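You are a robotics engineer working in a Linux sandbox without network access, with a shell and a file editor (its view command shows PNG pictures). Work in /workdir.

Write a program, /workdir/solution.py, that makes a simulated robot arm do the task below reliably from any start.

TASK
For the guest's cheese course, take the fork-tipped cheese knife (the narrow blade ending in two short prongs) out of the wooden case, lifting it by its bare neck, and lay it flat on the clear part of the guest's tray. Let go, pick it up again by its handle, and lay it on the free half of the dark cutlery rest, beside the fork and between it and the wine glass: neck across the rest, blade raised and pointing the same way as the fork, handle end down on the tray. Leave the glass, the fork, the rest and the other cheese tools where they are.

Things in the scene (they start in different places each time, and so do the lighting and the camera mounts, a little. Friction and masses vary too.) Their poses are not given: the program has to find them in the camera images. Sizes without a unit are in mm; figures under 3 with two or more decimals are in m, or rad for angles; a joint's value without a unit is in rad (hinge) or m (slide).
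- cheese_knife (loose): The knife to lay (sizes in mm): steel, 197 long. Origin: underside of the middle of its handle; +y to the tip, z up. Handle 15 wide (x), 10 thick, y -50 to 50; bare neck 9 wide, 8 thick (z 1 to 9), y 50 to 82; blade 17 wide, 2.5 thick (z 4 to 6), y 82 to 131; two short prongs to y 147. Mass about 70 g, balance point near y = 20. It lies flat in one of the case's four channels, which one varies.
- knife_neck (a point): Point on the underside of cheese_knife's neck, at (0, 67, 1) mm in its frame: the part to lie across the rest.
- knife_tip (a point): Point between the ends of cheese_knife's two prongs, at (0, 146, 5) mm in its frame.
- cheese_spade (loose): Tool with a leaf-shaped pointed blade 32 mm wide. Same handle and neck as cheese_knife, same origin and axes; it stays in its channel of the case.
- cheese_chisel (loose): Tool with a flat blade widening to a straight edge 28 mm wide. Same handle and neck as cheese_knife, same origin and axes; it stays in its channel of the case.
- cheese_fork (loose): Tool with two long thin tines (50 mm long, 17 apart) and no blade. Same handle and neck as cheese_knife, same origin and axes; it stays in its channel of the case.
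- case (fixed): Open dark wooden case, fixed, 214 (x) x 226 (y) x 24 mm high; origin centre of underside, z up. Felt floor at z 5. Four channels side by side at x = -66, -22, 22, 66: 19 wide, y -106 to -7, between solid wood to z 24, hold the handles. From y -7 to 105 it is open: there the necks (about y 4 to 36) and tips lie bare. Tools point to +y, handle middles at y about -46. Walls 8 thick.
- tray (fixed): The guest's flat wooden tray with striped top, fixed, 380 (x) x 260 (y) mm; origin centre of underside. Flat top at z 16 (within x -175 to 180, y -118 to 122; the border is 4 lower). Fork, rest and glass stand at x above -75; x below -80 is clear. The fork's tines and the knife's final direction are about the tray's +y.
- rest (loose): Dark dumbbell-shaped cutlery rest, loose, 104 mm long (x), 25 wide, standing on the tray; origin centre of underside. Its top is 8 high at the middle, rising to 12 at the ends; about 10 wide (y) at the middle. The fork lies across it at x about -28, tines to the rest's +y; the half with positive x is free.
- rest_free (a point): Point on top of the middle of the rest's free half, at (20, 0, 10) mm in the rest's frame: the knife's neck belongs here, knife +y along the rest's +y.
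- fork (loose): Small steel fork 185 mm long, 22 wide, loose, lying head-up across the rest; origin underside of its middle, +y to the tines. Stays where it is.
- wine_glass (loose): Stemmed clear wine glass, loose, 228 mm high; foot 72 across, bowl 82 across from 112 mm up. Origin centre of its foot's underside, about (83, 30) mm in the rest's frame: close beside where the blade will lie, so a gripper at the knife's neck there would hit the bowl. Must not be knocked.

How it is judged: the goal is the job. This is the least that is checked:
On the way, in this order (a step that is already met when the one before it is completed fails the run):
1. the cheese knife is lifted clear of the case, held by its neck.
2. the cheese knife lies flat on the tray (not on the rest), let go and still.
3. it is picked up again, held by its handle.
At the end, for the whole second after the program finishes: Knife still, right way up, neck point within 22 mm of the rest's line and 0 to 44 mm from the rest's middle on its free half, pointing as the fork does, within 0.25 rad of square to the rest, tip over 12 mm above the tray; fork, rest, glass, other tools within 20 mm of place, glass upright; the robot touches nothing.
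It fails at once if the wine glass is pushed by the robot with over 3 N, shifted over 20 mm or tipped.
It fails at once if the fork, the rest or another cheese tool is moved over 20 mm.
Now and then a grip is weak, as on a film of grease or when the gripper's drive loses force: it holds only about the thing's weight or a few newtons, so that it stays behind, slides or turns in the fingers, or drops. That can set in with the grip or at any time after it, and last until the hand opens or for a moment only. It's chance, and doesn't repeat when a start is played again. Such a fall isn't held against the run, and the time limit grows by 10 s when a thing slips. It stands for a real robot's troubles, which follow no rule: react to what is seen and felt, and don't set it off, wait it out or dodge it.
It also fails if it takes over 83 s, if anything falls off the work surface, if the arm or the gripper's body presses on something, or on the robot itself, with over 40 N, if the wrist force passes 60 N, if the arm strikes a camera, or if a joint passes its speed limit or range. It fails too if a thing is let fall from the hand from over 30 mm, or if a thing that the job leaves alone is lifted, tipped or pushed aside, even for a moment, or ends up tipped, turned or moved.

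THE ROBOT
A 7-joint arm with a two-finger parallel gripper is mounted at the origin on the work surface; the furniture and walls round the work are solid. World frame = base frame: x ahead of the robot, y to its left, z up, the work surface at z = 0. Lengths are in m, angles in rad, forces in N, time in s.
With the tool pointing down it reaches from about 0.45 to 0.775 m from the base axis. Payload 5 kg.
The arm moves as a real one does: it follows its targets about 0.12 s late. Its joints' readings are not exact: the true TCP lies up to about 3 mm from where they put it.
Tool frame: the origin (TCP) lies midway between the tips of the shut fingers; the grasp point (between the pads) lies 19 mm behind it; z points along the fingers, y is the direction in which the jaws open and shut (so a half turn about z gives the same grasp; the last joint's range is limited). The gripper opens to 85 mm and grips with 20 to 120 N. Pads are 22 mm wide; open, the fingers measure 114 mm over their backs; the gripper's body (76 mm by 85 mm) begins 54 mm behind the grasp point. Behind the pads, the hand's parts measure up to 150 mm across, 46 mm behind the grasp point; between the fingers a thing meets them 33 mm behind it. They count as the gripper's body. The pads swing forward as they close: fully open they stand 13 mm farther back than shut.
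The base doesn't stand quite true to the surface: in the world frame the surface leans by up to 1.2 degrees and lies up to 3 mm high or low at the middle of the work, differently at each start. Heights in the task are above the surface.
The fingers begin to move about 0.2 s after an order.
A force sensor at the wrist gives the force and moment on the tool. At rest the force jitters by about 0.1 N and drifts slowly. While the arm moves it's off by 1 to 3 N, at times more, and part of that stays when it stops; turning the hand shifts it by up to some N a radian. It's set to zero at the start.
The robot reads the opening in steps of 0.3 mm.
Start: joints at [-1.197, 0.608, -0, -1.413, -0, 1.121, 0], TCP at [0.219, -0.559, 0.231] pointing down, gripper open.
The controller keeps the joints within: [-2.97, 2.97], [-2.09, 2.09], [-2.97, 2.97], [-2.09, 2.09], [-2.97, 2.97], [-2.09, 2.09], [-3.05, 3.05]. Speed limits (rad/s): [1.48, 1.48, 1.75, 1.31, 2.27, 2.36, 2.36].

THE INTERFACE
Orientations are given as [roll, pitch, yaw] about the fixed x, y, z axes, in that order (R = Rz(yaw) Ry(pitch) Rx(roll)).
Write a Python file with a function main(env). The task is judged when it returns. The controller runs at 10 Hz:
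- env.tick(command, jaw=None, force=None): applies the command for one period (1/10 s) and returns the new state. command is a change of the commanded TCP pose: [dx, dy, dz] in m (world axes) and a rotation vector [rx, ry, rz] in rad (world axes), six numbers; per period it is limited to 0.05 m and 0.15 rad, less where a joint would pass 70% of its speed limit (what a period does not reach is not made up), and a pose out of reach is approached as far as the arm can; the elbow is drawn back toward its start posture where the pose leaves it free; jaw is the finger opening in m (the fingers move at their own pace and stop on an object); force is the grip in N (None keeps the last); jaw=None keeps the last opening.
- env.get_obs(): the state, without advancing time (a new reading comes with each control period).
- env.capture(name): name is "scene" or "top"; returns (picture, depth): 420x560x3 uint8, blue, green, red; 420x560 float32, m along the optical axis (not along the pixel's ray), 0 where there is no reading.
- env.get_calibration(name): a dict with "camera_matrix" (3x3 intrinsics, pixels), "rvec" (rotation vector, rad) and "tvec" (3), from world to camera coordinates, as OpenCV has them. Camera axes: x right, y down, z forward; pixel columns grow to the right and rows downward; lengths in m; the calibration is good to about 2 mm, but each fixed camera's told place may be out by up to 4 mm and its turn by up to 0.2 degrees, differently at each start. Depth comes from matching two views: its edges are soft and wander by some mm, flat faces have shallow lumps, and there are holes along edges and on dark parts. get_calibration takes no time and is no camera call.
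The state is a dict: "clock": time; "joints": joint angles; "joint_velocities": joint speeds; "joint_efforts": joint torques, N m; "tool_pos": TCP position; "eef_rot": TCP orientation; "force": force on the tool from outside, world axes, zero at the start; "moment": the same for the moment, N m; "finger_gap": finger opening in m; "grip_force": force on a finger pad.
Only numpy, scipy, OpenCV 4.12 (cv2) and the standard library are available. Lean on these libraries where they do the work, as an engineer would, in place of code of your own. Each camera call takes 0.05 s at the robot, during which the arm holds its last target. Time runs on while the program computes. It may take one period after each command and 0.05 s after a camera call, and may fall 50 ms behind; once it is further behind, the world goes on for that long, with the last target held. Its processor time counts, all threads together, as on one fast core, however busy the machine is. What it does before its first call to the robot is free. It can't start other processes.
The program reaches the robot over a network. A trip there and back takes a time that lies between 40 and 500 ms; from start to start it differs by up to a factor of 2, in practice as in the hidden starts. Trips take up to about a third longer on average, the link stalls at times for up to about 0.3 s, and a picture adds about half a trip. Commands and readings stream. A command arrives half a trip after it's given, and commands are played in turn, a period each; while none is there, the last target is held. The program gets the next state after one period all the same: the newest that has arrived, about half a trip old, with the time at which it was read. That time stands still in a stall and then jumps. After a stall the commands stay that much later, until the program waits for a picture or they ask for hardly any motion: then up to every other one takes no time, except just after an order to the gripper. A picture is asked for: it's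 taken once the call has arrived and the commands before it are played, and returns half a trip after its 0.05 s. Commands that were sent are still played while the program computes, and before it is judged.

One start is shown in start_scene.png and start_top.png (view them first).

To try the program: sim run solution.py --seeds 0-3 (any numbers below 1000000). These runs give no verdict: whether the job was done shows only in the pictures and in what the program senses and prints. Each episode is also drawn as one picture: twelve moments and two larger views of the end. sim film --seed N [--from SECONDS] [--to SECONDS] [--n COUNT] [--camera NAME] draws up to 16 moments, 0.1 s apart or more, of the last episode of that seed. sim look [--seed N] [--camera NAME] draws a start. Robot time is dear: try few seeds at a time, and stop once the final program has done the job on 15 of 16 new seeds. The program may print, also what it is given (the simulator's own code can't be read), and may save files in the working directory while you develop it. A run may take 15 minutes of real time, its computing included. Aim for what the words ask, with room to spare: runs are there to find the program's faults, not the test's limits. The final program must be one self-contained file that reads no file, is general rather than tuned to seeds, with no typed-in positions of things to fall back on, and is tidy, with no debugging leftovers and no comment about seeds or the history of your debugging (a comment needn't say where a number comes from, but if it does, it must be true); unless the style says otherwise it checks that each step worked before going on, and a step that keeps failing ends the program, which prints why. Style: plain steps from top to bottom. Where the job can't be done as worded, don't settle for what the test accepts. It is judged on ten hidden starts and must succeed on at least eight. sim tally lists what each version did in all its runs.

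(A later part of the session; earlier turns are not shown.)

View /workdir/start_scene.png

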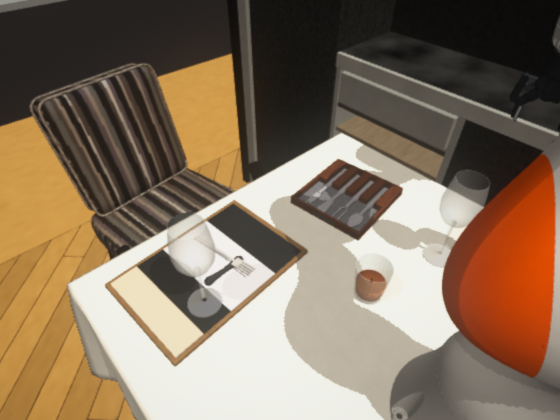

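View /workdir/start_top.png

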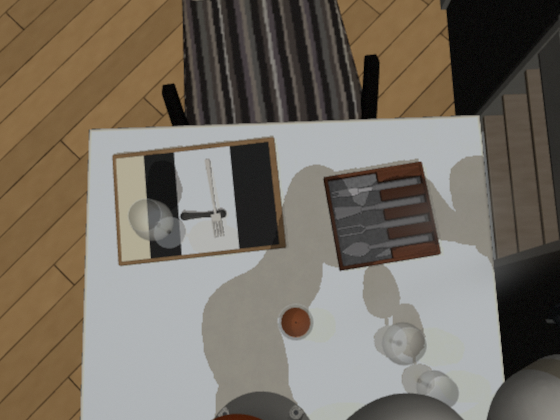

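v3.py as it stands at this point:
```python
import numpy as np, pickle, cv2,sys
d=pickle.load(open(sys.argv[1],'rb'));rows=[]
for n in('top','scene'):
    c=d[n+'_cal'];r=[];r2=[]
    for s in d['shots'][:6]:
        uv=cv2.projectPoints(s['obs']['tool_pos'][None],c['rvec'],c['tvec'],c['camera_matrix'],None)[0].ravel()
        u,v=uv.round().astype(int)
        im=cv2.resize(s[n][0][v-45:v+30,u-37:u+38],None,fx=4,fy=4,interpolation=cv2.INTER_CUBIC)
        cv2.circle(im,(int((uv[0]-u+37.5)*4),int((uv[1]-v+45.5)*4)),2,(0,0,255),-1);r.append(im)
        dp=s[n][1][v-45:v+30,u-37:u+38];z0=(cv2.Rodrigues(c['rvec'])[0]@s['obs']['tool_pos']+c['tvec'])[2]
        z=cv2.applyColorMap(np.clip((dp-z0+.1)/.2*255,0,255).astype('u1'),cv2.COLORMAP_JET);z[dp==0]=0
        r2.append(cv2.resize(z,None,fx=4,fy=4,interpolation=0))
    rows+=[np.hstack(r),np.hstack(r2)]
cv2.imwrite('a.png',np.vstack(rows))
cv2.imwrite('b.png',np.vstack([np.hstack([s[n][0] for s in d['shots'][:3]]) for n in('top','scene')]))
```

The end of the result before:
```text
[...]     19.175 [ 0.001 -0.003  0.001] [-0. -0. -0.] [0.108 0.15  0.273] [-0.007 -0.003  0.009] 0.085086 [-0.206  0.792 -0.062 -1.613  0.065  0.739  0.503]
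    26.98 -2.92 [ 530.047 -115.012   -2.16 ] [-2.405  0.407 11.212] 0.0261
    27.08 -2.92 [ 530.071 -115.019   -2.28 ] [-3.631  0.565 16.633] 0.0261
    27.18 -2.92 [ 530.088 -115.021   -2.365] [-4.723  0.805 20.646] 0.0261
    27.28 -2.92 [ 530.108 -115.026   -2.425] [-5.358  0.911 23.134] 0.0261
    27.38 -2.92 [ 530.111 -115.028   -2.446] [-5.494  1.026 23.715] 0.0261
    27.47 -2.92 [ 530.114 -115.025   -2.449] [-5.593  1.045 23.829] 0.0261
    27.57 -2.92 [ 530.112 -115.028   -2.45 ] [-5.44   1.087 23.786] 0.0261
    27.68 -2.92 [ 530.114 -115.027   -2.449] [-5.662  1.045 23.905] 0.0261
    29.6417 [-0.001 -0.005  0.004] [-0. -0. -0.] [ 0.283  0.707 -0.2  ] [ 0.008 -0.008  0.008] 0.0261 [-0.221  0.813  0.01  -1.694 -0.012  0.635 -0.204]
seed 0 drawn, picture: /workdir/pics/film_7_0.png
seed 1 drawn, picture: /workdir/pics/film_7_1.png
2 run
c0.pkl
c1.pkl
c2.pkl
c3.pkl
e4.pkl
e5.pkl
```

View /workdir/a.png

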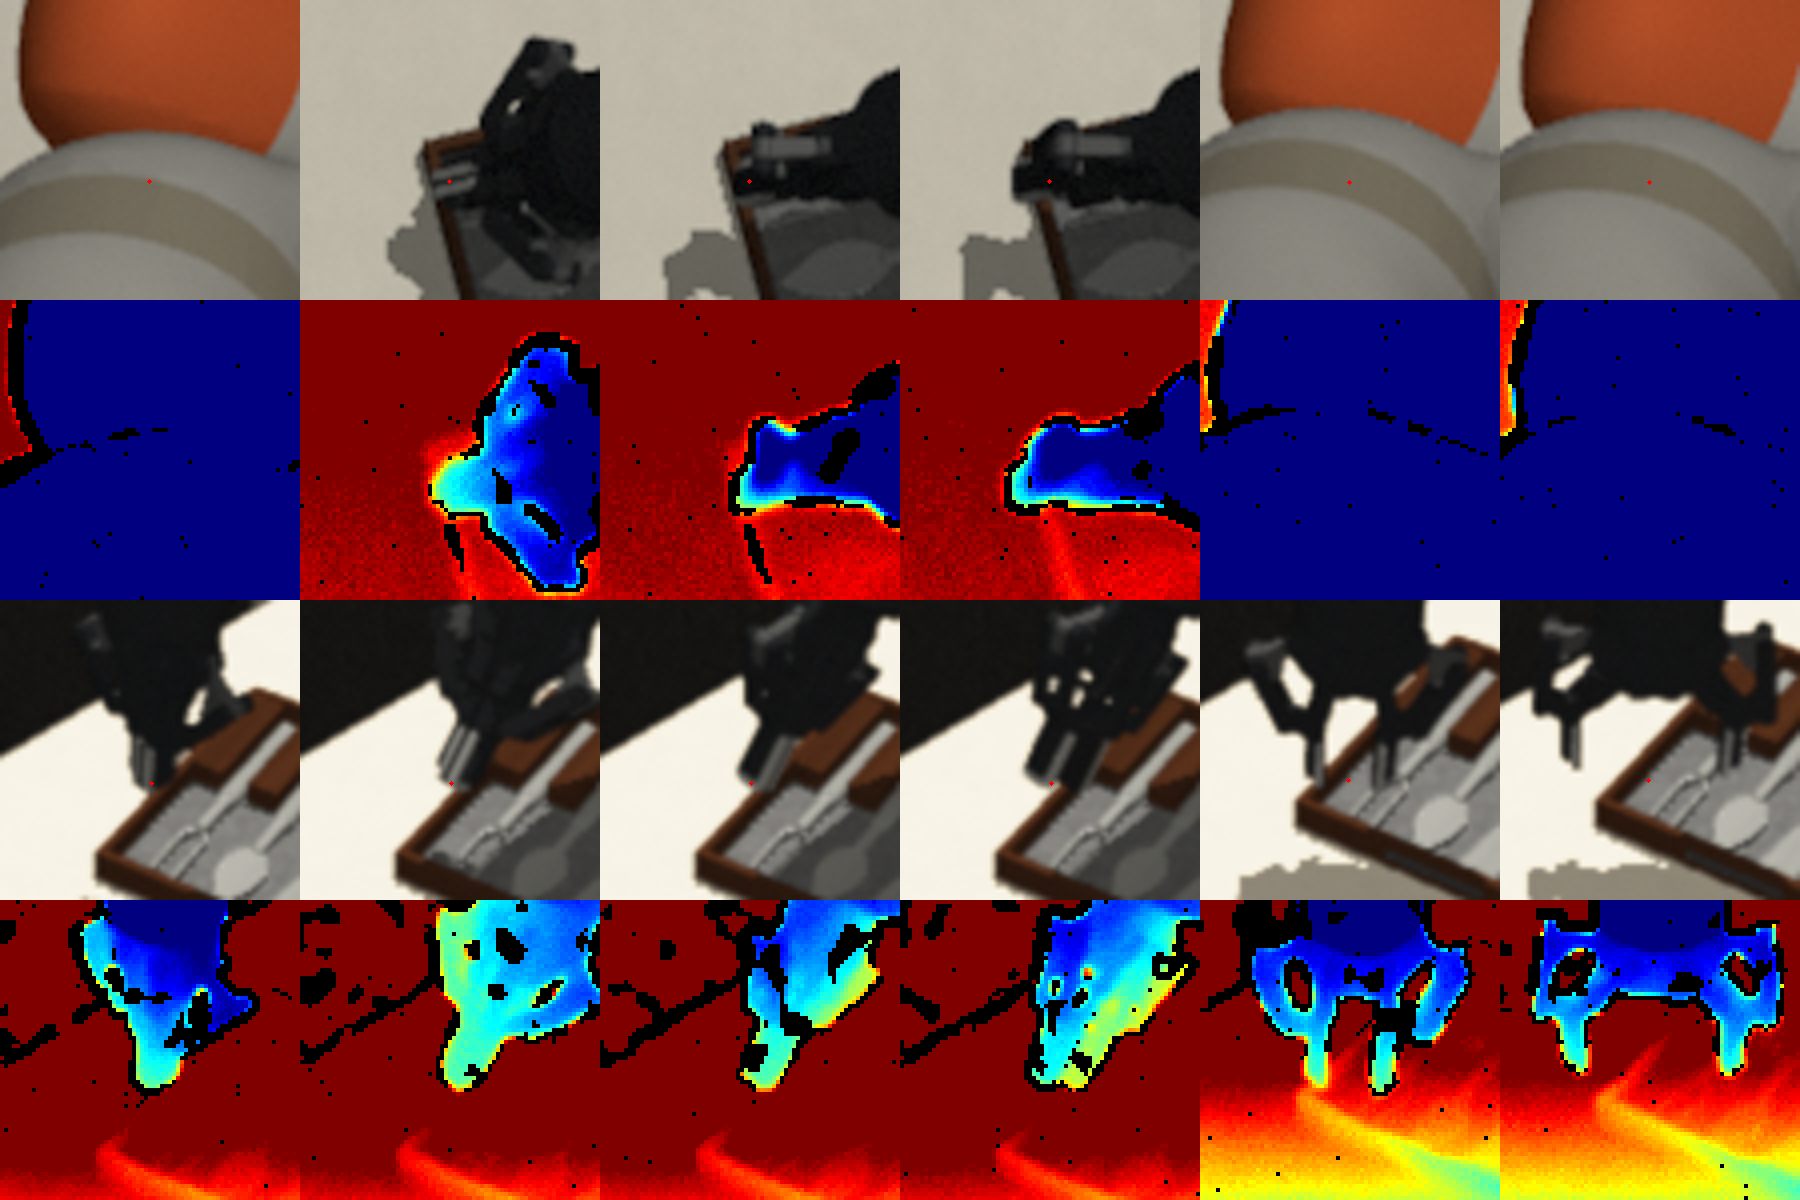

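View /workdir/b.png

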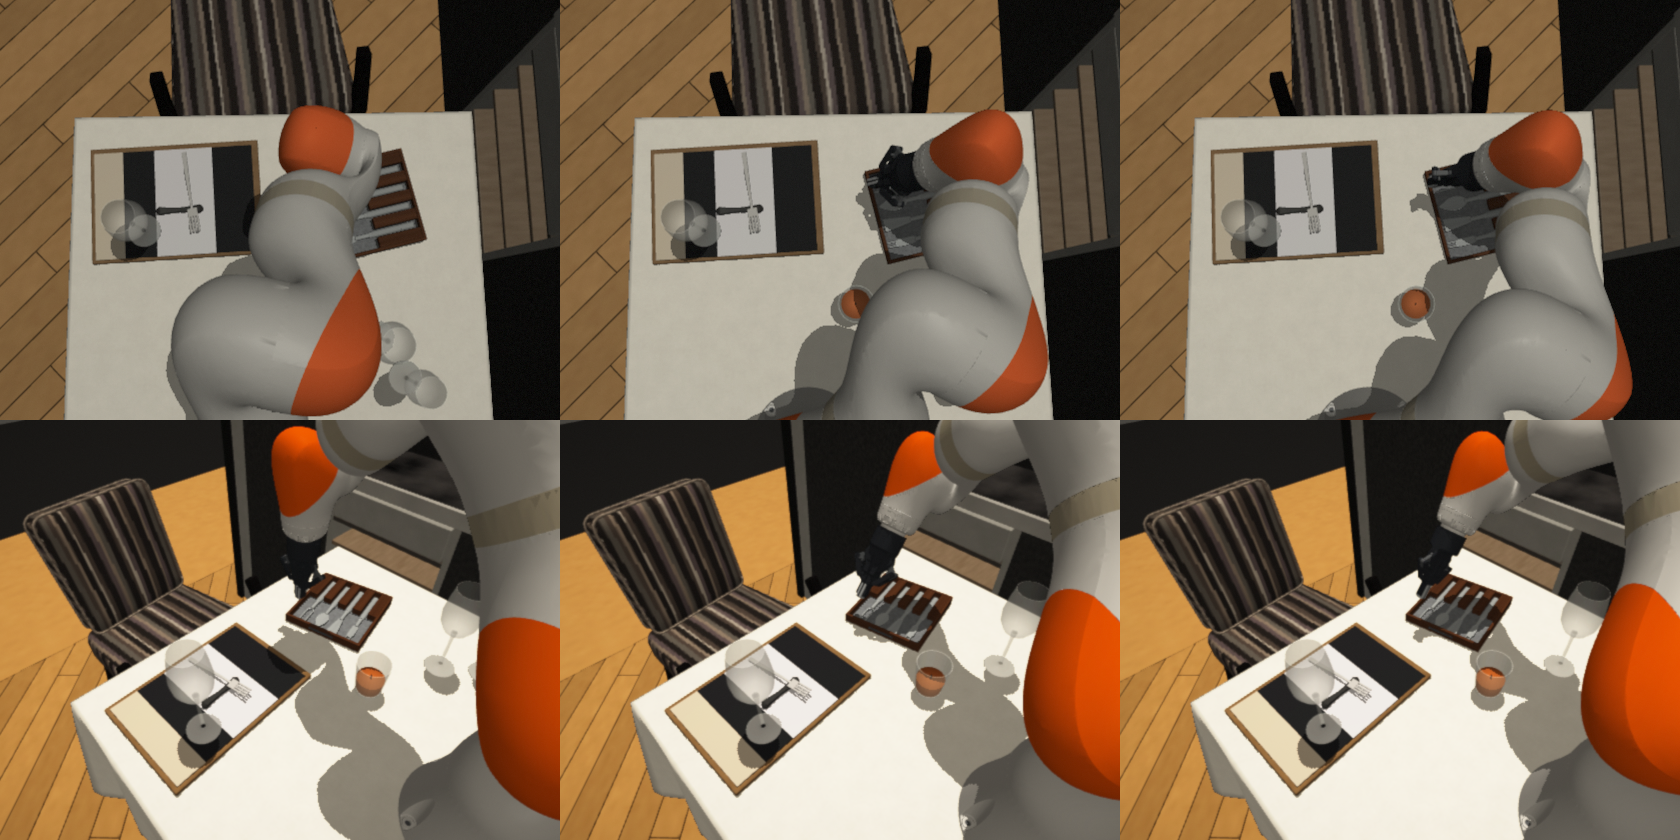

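```bash
cd /workdir; cat > vis.py <<'E'
import cv2
import numpy as np
from scipy import ndimage, optimize
from scipy.spatial.transform import Rotation

MM = 1e-3
class Failure(Exception):
    """A step that could not be made to work."""

def turn(yaw, pitch=0.0):
    """Orientation of a thing turned by yaw, with its +y end raised by pitch."""
    return Rotation.from_euler("xz", [pitch, yaw])

class Pose:
    """Where a thing is in the table frame (mm): origin, heading and pitch."""
    def __init__(self, origin, yaw, pitch=0.0):
        self.origin, self.yaw, self.pitch = np.array(origin, float), yaw, pitch
        self.axes = turn(yaw, pitch).as_matrix()
    def at(self, *point):
        return self.place(np.array(point, float))
    def place(self, points):
        return points @ self.axes.T + self.origin
    def local(self, points):
        return (points - self.origin) @ self.axes
    def __repr__(self): return f"{self.origin.round(1)} yaw {self.yaw:.3f} pitch {self.pitch:.3f}"

class Camera:
    def __init__(self, cal, shot):
        self.K = cal["camera_matrix"]
        self.R = cv2.Rodrigues(cal["rvec"])[0]
        self.t = np.ravel(cal["tvec"]) / MM
        v, u = np.indices(shot[1].shape)
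        self.rays = np.dstack([u, v, np.ones_like(u)]) @ np.linalg.inv(self.K).T
        self.first = shot
        self.lean, self.height = self.fit_table(self.cloud(shot[1]))
        self.rebase(self.lean.as_matrix(), [0, 0, self.height])
    def rebase(self, axes, origin):
        self.R, self.t = self.R @ axes, self.R @ origin + self.t
    @staticmethod
    def fit_table(cloud):
        p = cloud[::2, ::2].reshape(-1, 3)
        p = p[(abs(p[:, 2]) < 30) & (np.hypot(p[:, 0], p[:, 1]) > 250)]
        a = np.c_[p[:, :2], np.ones(len(p))]
        near = p[:, 2] < np.median(p[:, 2]) + 10
        for band in (10, 7, 6, 6, 6, 6):
            plane = np.linalg.lstsq(a[near], p[near, 2], rcond=None)[0]
            near = abs(a @ plane - p[:, 2]) < band
        return Rotation.from_rotvec([plane[1], -plane[0], 0]), plane[2]
    def cloud(self, depth):
        depth = np.where(depth > 0, depth / MM, np.nan)
        return (self.rays * depth[..., None] - self.t) @ self.R
    def project(self, points):
        q = (points @ self.R.T + self.t) @ self.K.T
        return (q[..., :2] / q[..., 2:]).astype(np.float32)
    def flatten(self, image, pose, xs, ys):
        x, y = np.meshgrid(xs, ys)
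        uv = self.project(pose.place(np.dstack([x, y, 0 * x])))
        return cv2.remap(image, uv, None, cv2.INTER_LINEAR)
E
cat > v4.py <<'E'
from vis import *
import pickle
rows=[];rows2=[]
for i in range(4):
    d=pickle.load(open(f'data/c{i}.pkl','rb'))
    c=Camera(d['top_cal'],d['top'][0]);h=c.cloud(c.first[1])[...,2].astype('f4')
    xs,ys=np.arange(300,900,2.),np.arange(-600,600,2.)
    H=c.flatten(h,Pose([0,0,16],0),xs,ys)
    m=((H>9)&(H<40)).astype('u1');m=cv2.medianBlur(m,5)
    m=cv2.morphologyEx(m,cv2.MORPH_CLOSE,np.ones((9,9)))
    for k in cv2.findContours(m,cv2.RETR_EXTERNAL,cv2.CHAIN_APPROX_SIMPLE)[0]:
        (u,v),(w,hh),a=cv2.minAreaRect(k)
        if w*hh<5000: continue
        print(i,300+2*u,-600+2*v,2*w,2*hh,a)
        a=np.radians(a)
        if max(w,hh)>150:
            a=(a-np.pi/4)%(np.pi/2)+np.pi/4
            rows.append(c.flatten(c.first[0],Pose([300+2*u,-600+2*v,16],a),np.arange(-200,200,.5),np.arange(-140,140,.5)))
        else:
            a=(a+np.pi/4)%(np.pi/2)-np.pi/4
            rows2.append(c.flatten(c.first[0],Pose([300+2*u,-600+2*v,12],a),np.arange(-125,125,1/3),np.arange(-125,125,1/3)))
    d1=[x[1] for x in d['top']]
    print('lump corr',np.corrcoef(*[cv2.GaussianBlur(np.nan_to_num(c.cloud(x)[260:300,100:260,2]),(0,0),3).ravel() for x in d1[:2]])[0,1])
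g=lambda r:cv2.convertScaleAbs(np.vstack([np.hstack(r[:2]),np.hstack(r[2:])]),alpha=1.4)
cv2.imwrite('a.png',g(rows));cv2.imwrite('b.png',g(rows2))
E
python3 v4.py
```

View /workdir/a.png

View /workdir/b.png

```text
0 525.6516723632812 155.9332275390625 262.2169189453125 378.8004150390625 2.275456428527832
0 507.35731506347656 -264.9739990234375 223.0543212890625 236.36572265625 13.626996040344238
lump corr 0.8603392046254282
1 552.9100341796875 146.776611328125 262.2744445800781 382.5284729003906 4.635463714599609
1 498.8461608886719 -313.76922607421875 237.69276428222656 220.43453979492188 78.69007110595703
lump corr 0.6219354435666846
2 540.7589111328125 137.3560791015625 378.3317565917969 259.7688293457031 88.56790161132812
2 518.5545349121094 -312.9132995605469 233.43800354003906 222.21295166015625 76.26373291015625
lump corr 0.8999147102627998
3 516.5462646484375 125.04803466796875 263.2738952636719 383.2148132324219 1.080924153327942
3 486.1042785644531 -318.6852722167969 224.06411743164062 232.5431671142578 2.223961591720581
lump corr 0.9769899694589802
```

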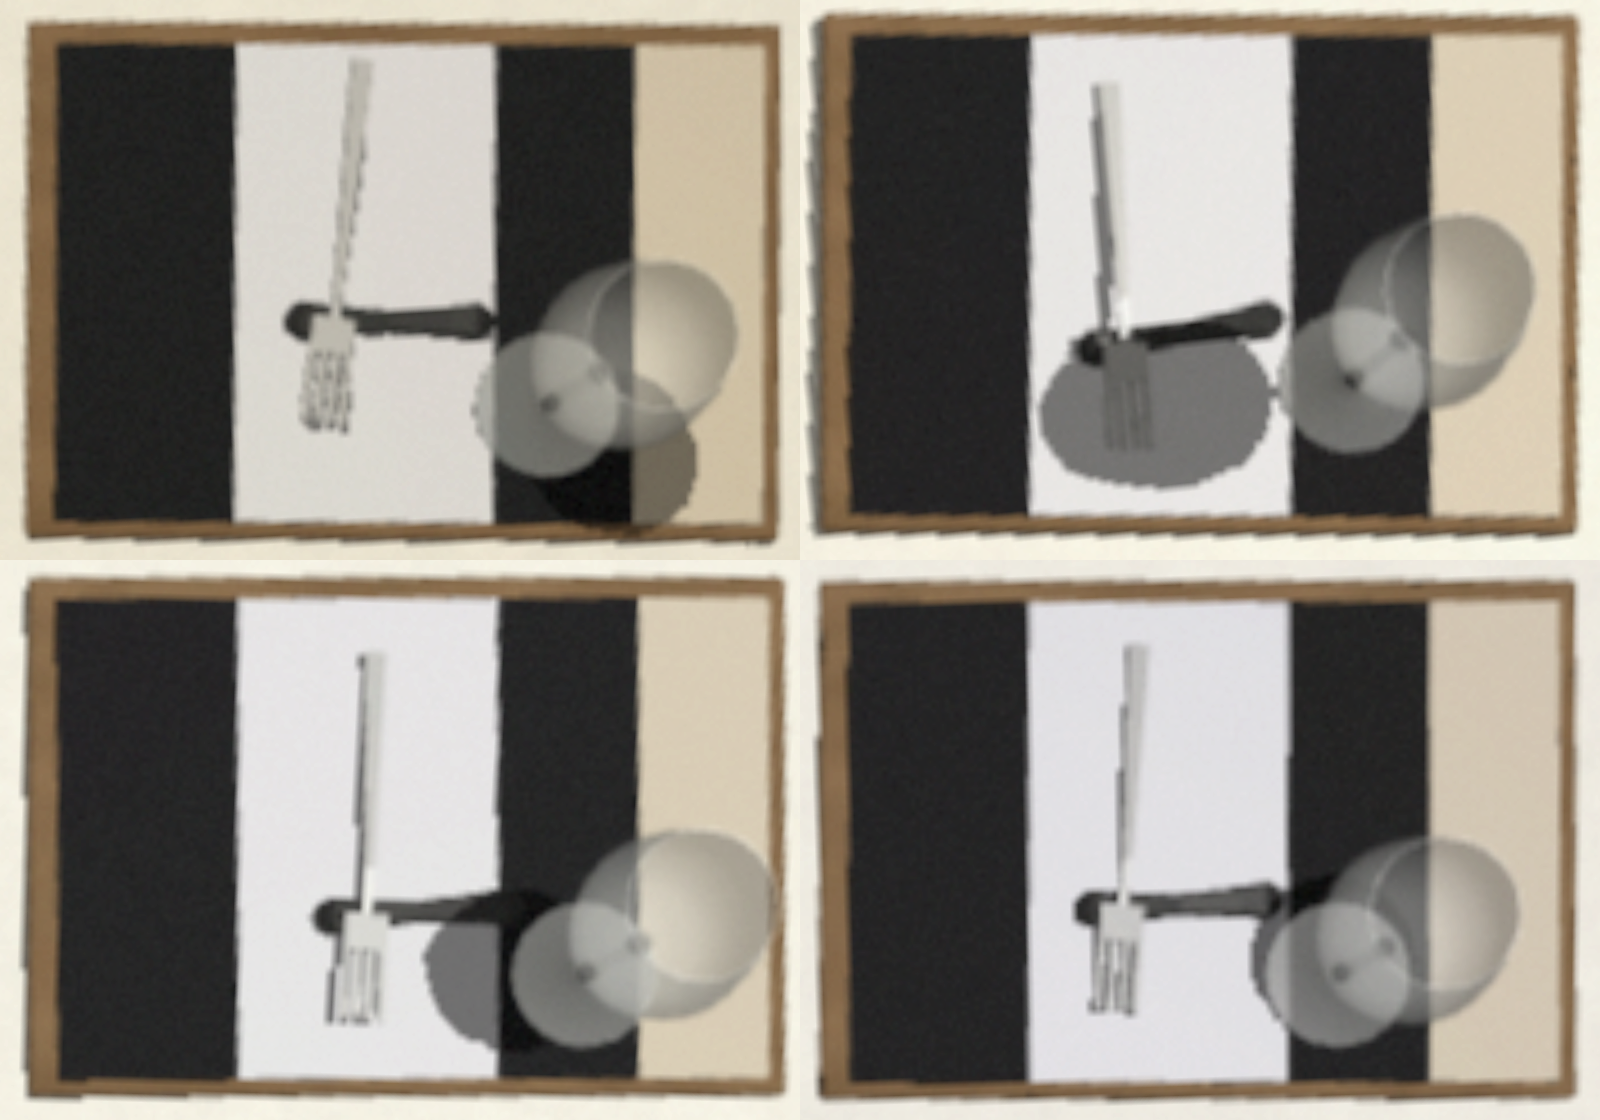

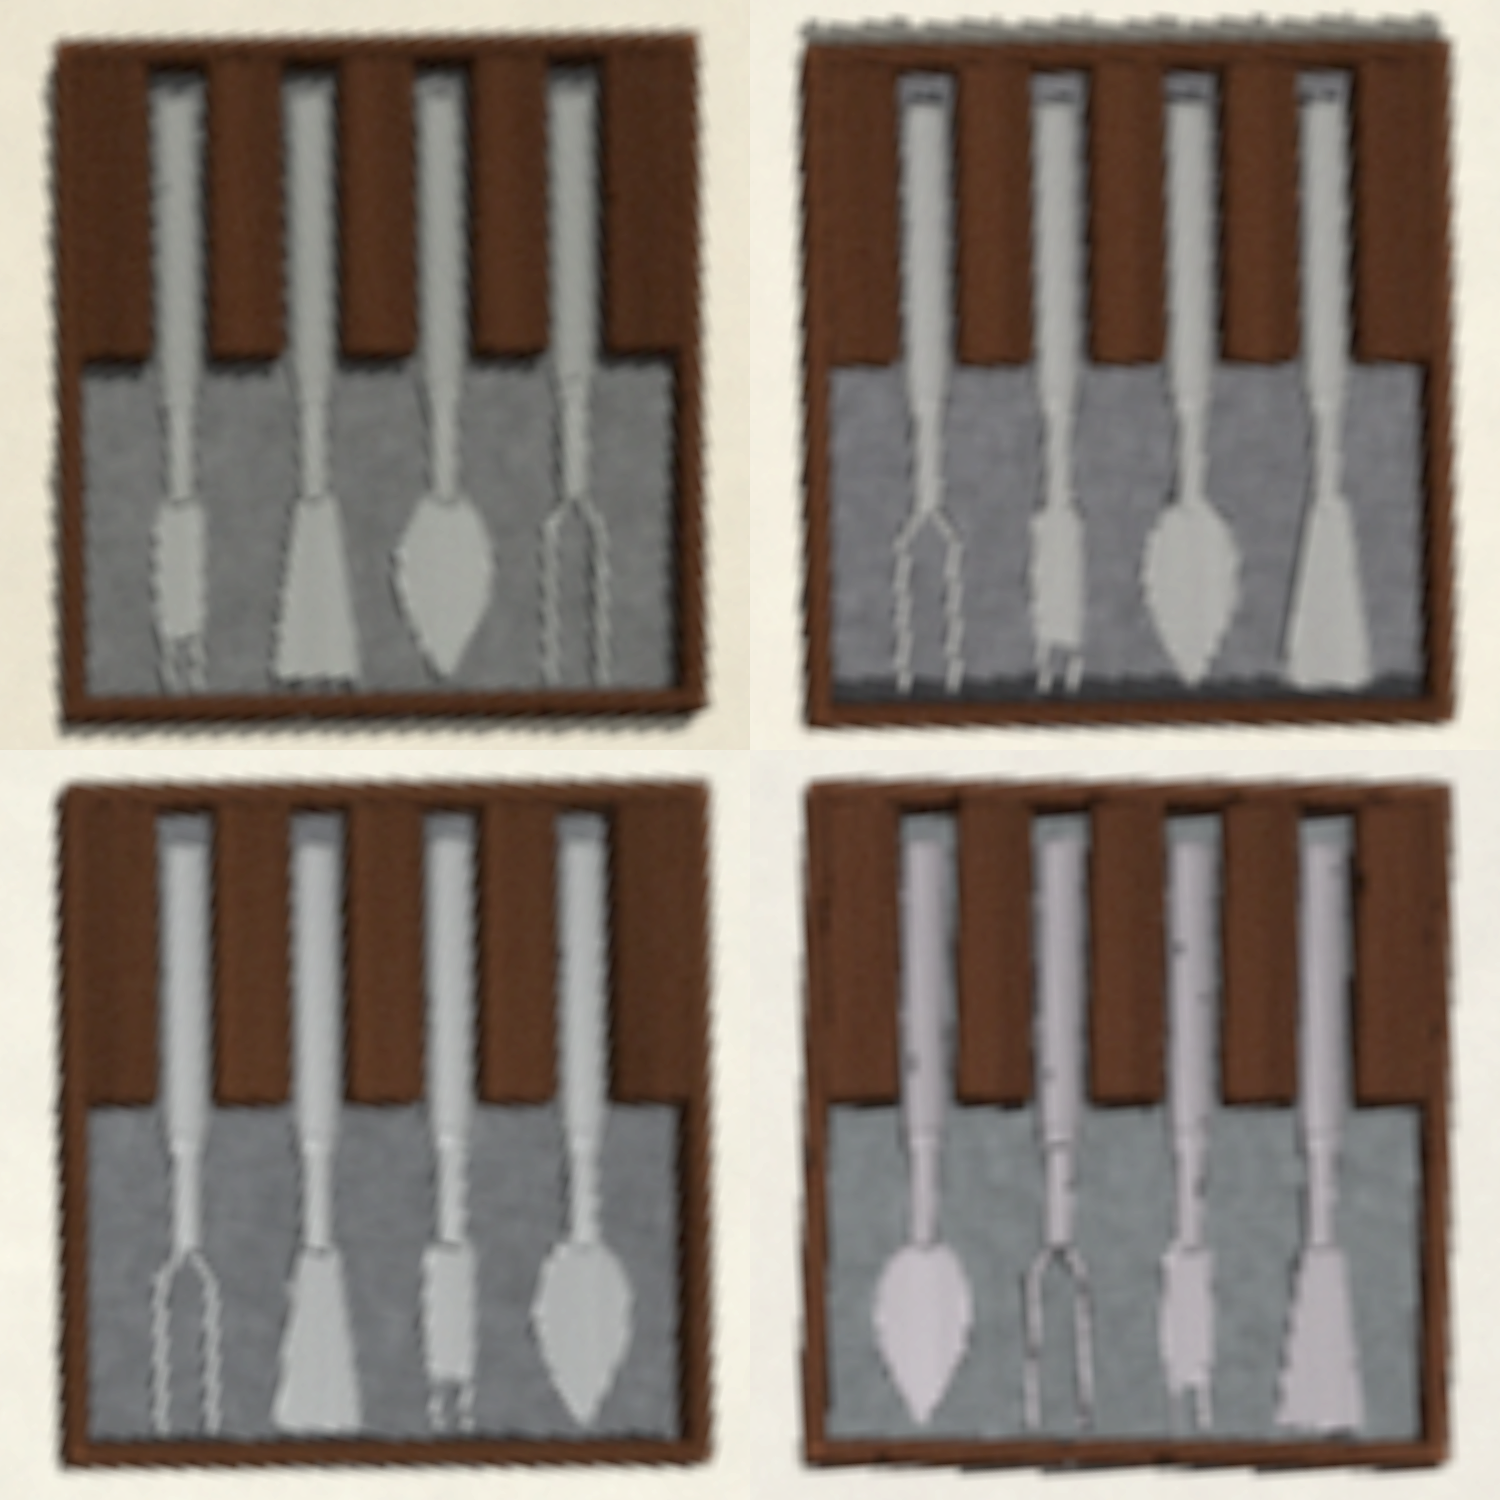

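```bash
cd /workdir; cat > v5.py <<'E'
from vis import *
import pickle,glob
for f in sorted(glob.glob('data/c*.pkl')):
    d=pickle.load(open(f,'rb'));P=[]
    for n in ('top','scene'):
        c=Camera(d[n+'_cal'],d[n][0]);P.append(c.cloud(c.first[1]).reshape(-1,3))
    p=P[0];p=p[(p[:,2]>45)&(p[:,2]<300)&(p[:,0]>150)&(p[:,0]<740)&(abs(p[:,1])<480)]
    g=np.zeros((200,260),'u1');i=(p[:,0]/4).astype(int);j=(p[:,1]/4+130).astype(int);g[i,j]=1
    L,n=ndimage.label(cv2.dilate(g,np.ones((3,3))))
    for k in range(1,n+1):
        q=p[L[i,j]==k]
        if len(q)>100: print(f,np.percentile(q,1,0).round(),np.percentile(q,99,0).round())
E
python3 v5.py
```

```text
data/c0.pkl [ 152. -350.   70.] [ 253. -245.  215.]
data/c0.pkl [ 256. -142.   45.] [331. -68.  66.]
data/c0.pkl [424. 190.  56.] [498. 265. 232.]
data/c1.pkl [ 150. -380.   53.] [ 168. -313.  212.]
data/c1.pkl [ 187. -348.   52.] [ 259. -253.  215.]
data/c1.pkl [ 267. -117.   45.] [343. -44.  66.]
data/c1.pkl [459. 179.  50.] [536. 282. 233.]
data/c2.pkl [ 150. -374.   50.] [ 166. -314.  212.]
data/c2.pkl [ 186. -327.   58.] [ 260. -251.  215.]
data/c2.pkl [ 290. -112.   45.] [361. -38.  68.]
data/c2.pkl [437. 192.  52.] [513. 272. 234.]
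data/c3.pkl [ 151. -361.   67.] [ 258. -258.  214.]
data/c3.pkl [ 275. -128.   45.] [350. -61.  68.]
data/c3.pkl [410. 153.  63.] [484. 231. 232.]
```

```bash
cd /workdir; cat > exp2.py <<'E'
import numpy as np, pickle, time, os, cv2
from scipy.spatial.transform import Rotation as Ro
def main(env):
    o=env.get_obs(); P=o['tool_pos'].copy(); R=Ro.from_euler('xyz',o['eef_rot'])
    d={'shots':[]}
    for n in ('top','scene'):
        d[n+'_cal']=env.get_calibration(n); d[n]=[env.capture(n)]
    def move(p,r,T,**k):
        nonlocal P,R
        n=int(T*10); s=np.linspace(0,1,n+1); s=np.diff(s*s*(3-2*s)); dp=np.array(p)-P; dr=(r*R.inv()).as_rotvec()
        for a in s: P=P+dp*a; env.tick(np.r_[dp*a,dr*a],**k)
        R=r
    def wait(n,**k):
        for i in range(n): o=env.tick([0]*6,**k)
        return o
    def shot():
        wait(4); s={n:env.capture(n) for n in('top','scene')}; o=s['obs']=wait(1); d['shots'].append(s)
        print(o['clock'],(o['tool_pos']-P)*1000,o['joints'])
    np.set_printoptions(precision=3,suppress=True,linewidth=200)
    down=lambda y:Ro.from_euler('xyz',[np.pi,0,y])
    T=np.array([.47,-.09,.05]);rays=[]
    for n in('top','scene'):
        c=d[n+'_cal'];r=T+cv2.Rodrigues(c['rvec'])[0].T@c['tvec'];rays.append(r/np.linalg.norm(r))
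    y=np.cross(*rays);y/=np.linalg.norm(y);z=Ro.from_rotvec(-.75*y).apply(rays[0])
    y*=-np.sign(y[0]);Q=Ro.from_matrix(np.c_[np.cross(y,z),y,z]);print(Q.as_matrix())
    move([.48,-.42,.24],down(-1.2),1.5,jaw=.03)
    move(T,Q,2.2); shot()
    wait(3,jaw=0);shot()
    pickle.dump(d,open('data/f%d.pkl'%(time.time()*1000%1e7),'wb'))
E
sim run exp2.py --seeds 4-9 | grep -v drawn
cat > v3.py <<'E'
import numpy as np, pickle, cv2,sys,glob
cols=[]
for f in sorted(glob.glob('data/f*')):
  d=pickle.load(open(f,'rb'));r=[]
  for n in('top','scene'):
    c=d[n+'_cal']
    for s in d['shots']:
        uv=cv2.projectPoints(s['obs']['tool_pos'][None],c['rvec'],c['tvec'],c['camera_matrix'],None)[0].ravel()
        u,v=uv.round().astype(int)
        im=cv2.resize(s[n][0][v-32:v+18,u-20:u+30],None,fx=6,fy=6,interpolation=cv2.INTER_CUBIC)
        cv2.circle(im,(int((uv[0]-u+20.5)*6),int((uv[1]-v+32.5)*6)),2,(0,0,255),-1);r.append(im)
  cols.append(np.vstack(r))
cv2.imwrite('a.png',np.hstack(cols))
E
python3 v3.py
```

View /workdir/a.png

```text
seed 4: ran (9.61 s)
  peaks (forces smoothed over 0.04 s; joint_speed as a share of its limit): {'wrist_N': 3.29, 'joint_speed': 0.31}
  printed:
    [[ 0.483 -0.825 -0.293]
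     [-0.621 -0.558  0.55 ]
     [-0.618 -0.084 -0.782]]
    6.1833 [-0.003  0.001 -0.001] [-0.576  1.012  0.229 -1.436  0.222  1.255  0.419]
    7.975 [ 0.    -0.001 -0.001] [-0.568  1.01   0.217 -1.436  0.232  1.257  0.412]
seed 5: ran (9.0 s)
  peaks (forces smoothed over 0.04 s; joint_speed as a share of its limit): {'wrist_N': 1.43, 'joint_speed': 0.31}
  printed:
    [[ 0.495 -0.827 -0.265]
     [-0.611 -0.549  0.57 ]
     [-0.617 -0.12  -0.777]]
    5.8167 [-0.003 -0.001  0.001] [-0.6    1.008  0.241 -1.453  0.239  1.235  0.387]
    7.45 [-0.001 -0.001  0.   ] [-0.592  1.007  0.229 -1.453  0.249  1.236  0.38 ]
seed 6: ran (8.69 s)
  peaks (forces smoothed over 0.04 s; joint_speed as a share of its limit): {'wrist_N': 3.23, 'joint_speed': 0.31}
  printed:
    [[ 0.468 -0.842 -0.269]
     [-0.62  -0.529  0.579]
     [-0.63  -0.104 -0.77 ]]
    5.6917 [ 0.004 -0.002  0.   ] [-0.601  1.015  0.239 -1.445  0.245  1.247  0.411]
    7.1833 [ 0.001  0.002 -0.004] [-0.594  1.014  0.229 -1.445  0.254  1.248  0.405]
seed 7: ran (8.82 s)
  peaks (forces smoothed over 0.04 s; joint_speed as a share of its limit): {'wrist_N': 2.54, 'joint_speed': 0.3}
  printed:
    [[ 0.533 -0.788 -0.309]
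     [-0.588 -0.607  0.535]
     [-0.609 -0.103 -0.786]]
    5.6833 [0.001 0.    0.003] [-0.565  1.013  0.229 -1.427  0.204  1.264  0.374]
    7.3 [ 0.    -0.     0.003] [-0.556  1.011  0.214 -1.427  0.216  1.266  0.365]
seed 8: ran (9.46 s)
  peaks (forces smoothed over 0.04 s; joint_speed as a share of its limit): {'wrist_N': 2.81, 'joint_speed': 0.31}
  printed:
    [[ 0.513 -0.808 -0.289]
     [-0.612 -0.581  0.537]
     [-0.601 -0.099 -0.793]]
    6.1333 [ 0.002  0.004 -0.002] [-0.572  1.002  0.23  -1.447  0.214  1.239  0.395]
    7.8667 [ 0.002  0.002 -0.001] [-0.563  1.     0.216 -1.447  0.225  1.24   0.387]
seed 9: ran (9.54 s)
  peaks (forces smoothed over 0.04 s; joint_speed as a share of its limit): {'wrist_N': 1.72, 'joint_speed': 0.31}
  printed:
    [[ 0.489 -0.828 -0.274]
     [-0.624 -0.551  0.554]
     [-0.61  -0.1   -0.786]]
    6.125 [-0.01   0.003 -0.008] [-0.586  1.003  0.234 -1.454  0.23   1.232  0.408]
    7.9417 [-0.007  0.001 -0.004] [-0.578  1.001  0.222 -1.454  0.239  1.234  0.401]
6 run
```

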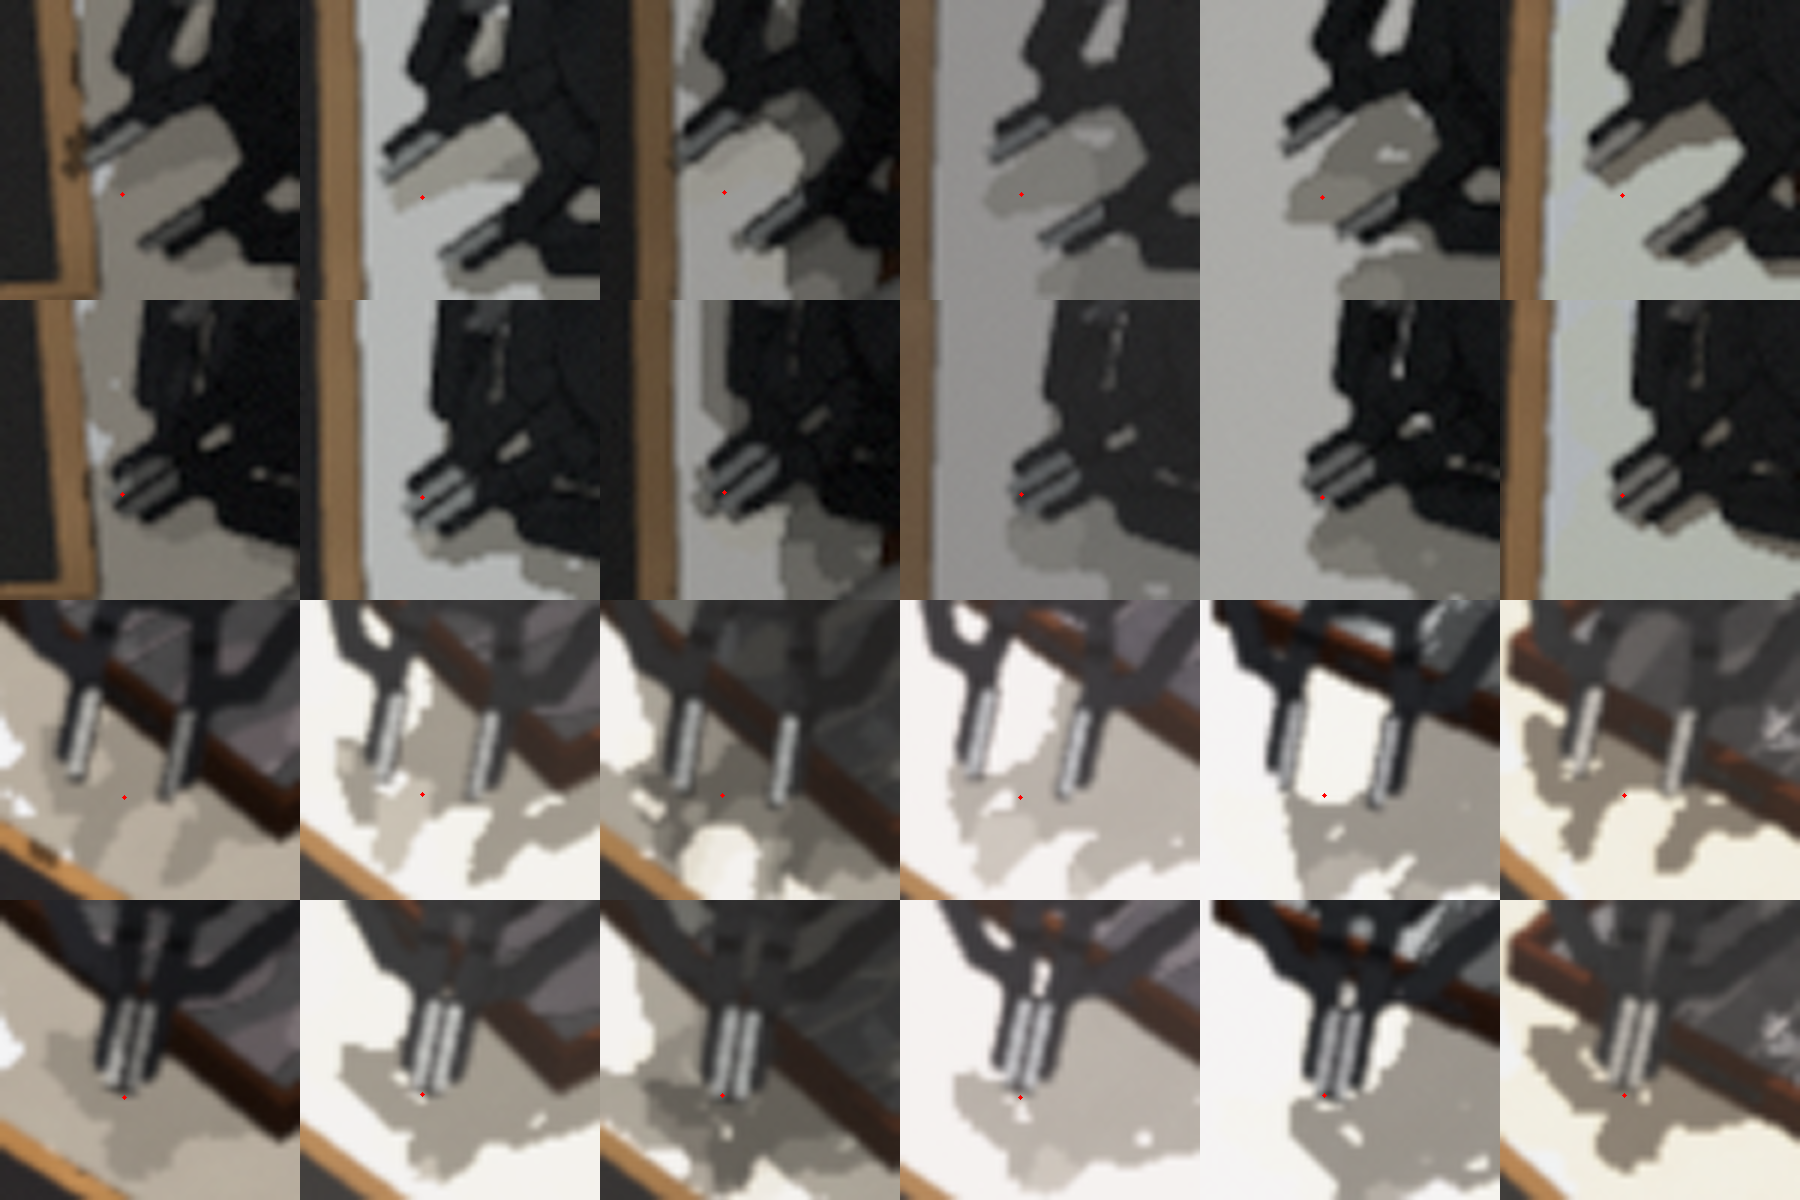

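```bash
cd /workdir; cat > v6.py <<'E'
from vis import *
import pickle,glob
cols=[]
for f in sorted(glob.glob('data/f*')):
  d=pickle.load(open(f,'rb'));r=[]
  for n in('top','scene'):
    c=d[n+'_cal']
    for s in d['shots']:
        Q=Rotation.from_euler('xyz',s['obs']['eef_rot']).as_matrix()
        y,z=np.meshgrid(np.arange(-50,50,1/3),np.arange(-75,25,1/3))
        P=(np.dstack([0*y-11,y,z])*1e-3)@Q.T+s['obs']['tool_pos']
        uv=cv2.projectPoints(P.reshape(-1,3),c['rvec'],c['tvec'],c['camera_matrix'],None)[0].reshape(300,300,2).astype('f4')
        im=cv2.remap(s[n][0],uv,None,cv2.INTER_CUBIC);im[225,::4]=(0,0,255);im[::4,150]=(0,0,255);r.append(im)
  cols.append(np.vstack(r))
cv2.imwrite('a.png',np.hstack(cols))
E
python3 v6.py
```

View /workdir/a.png

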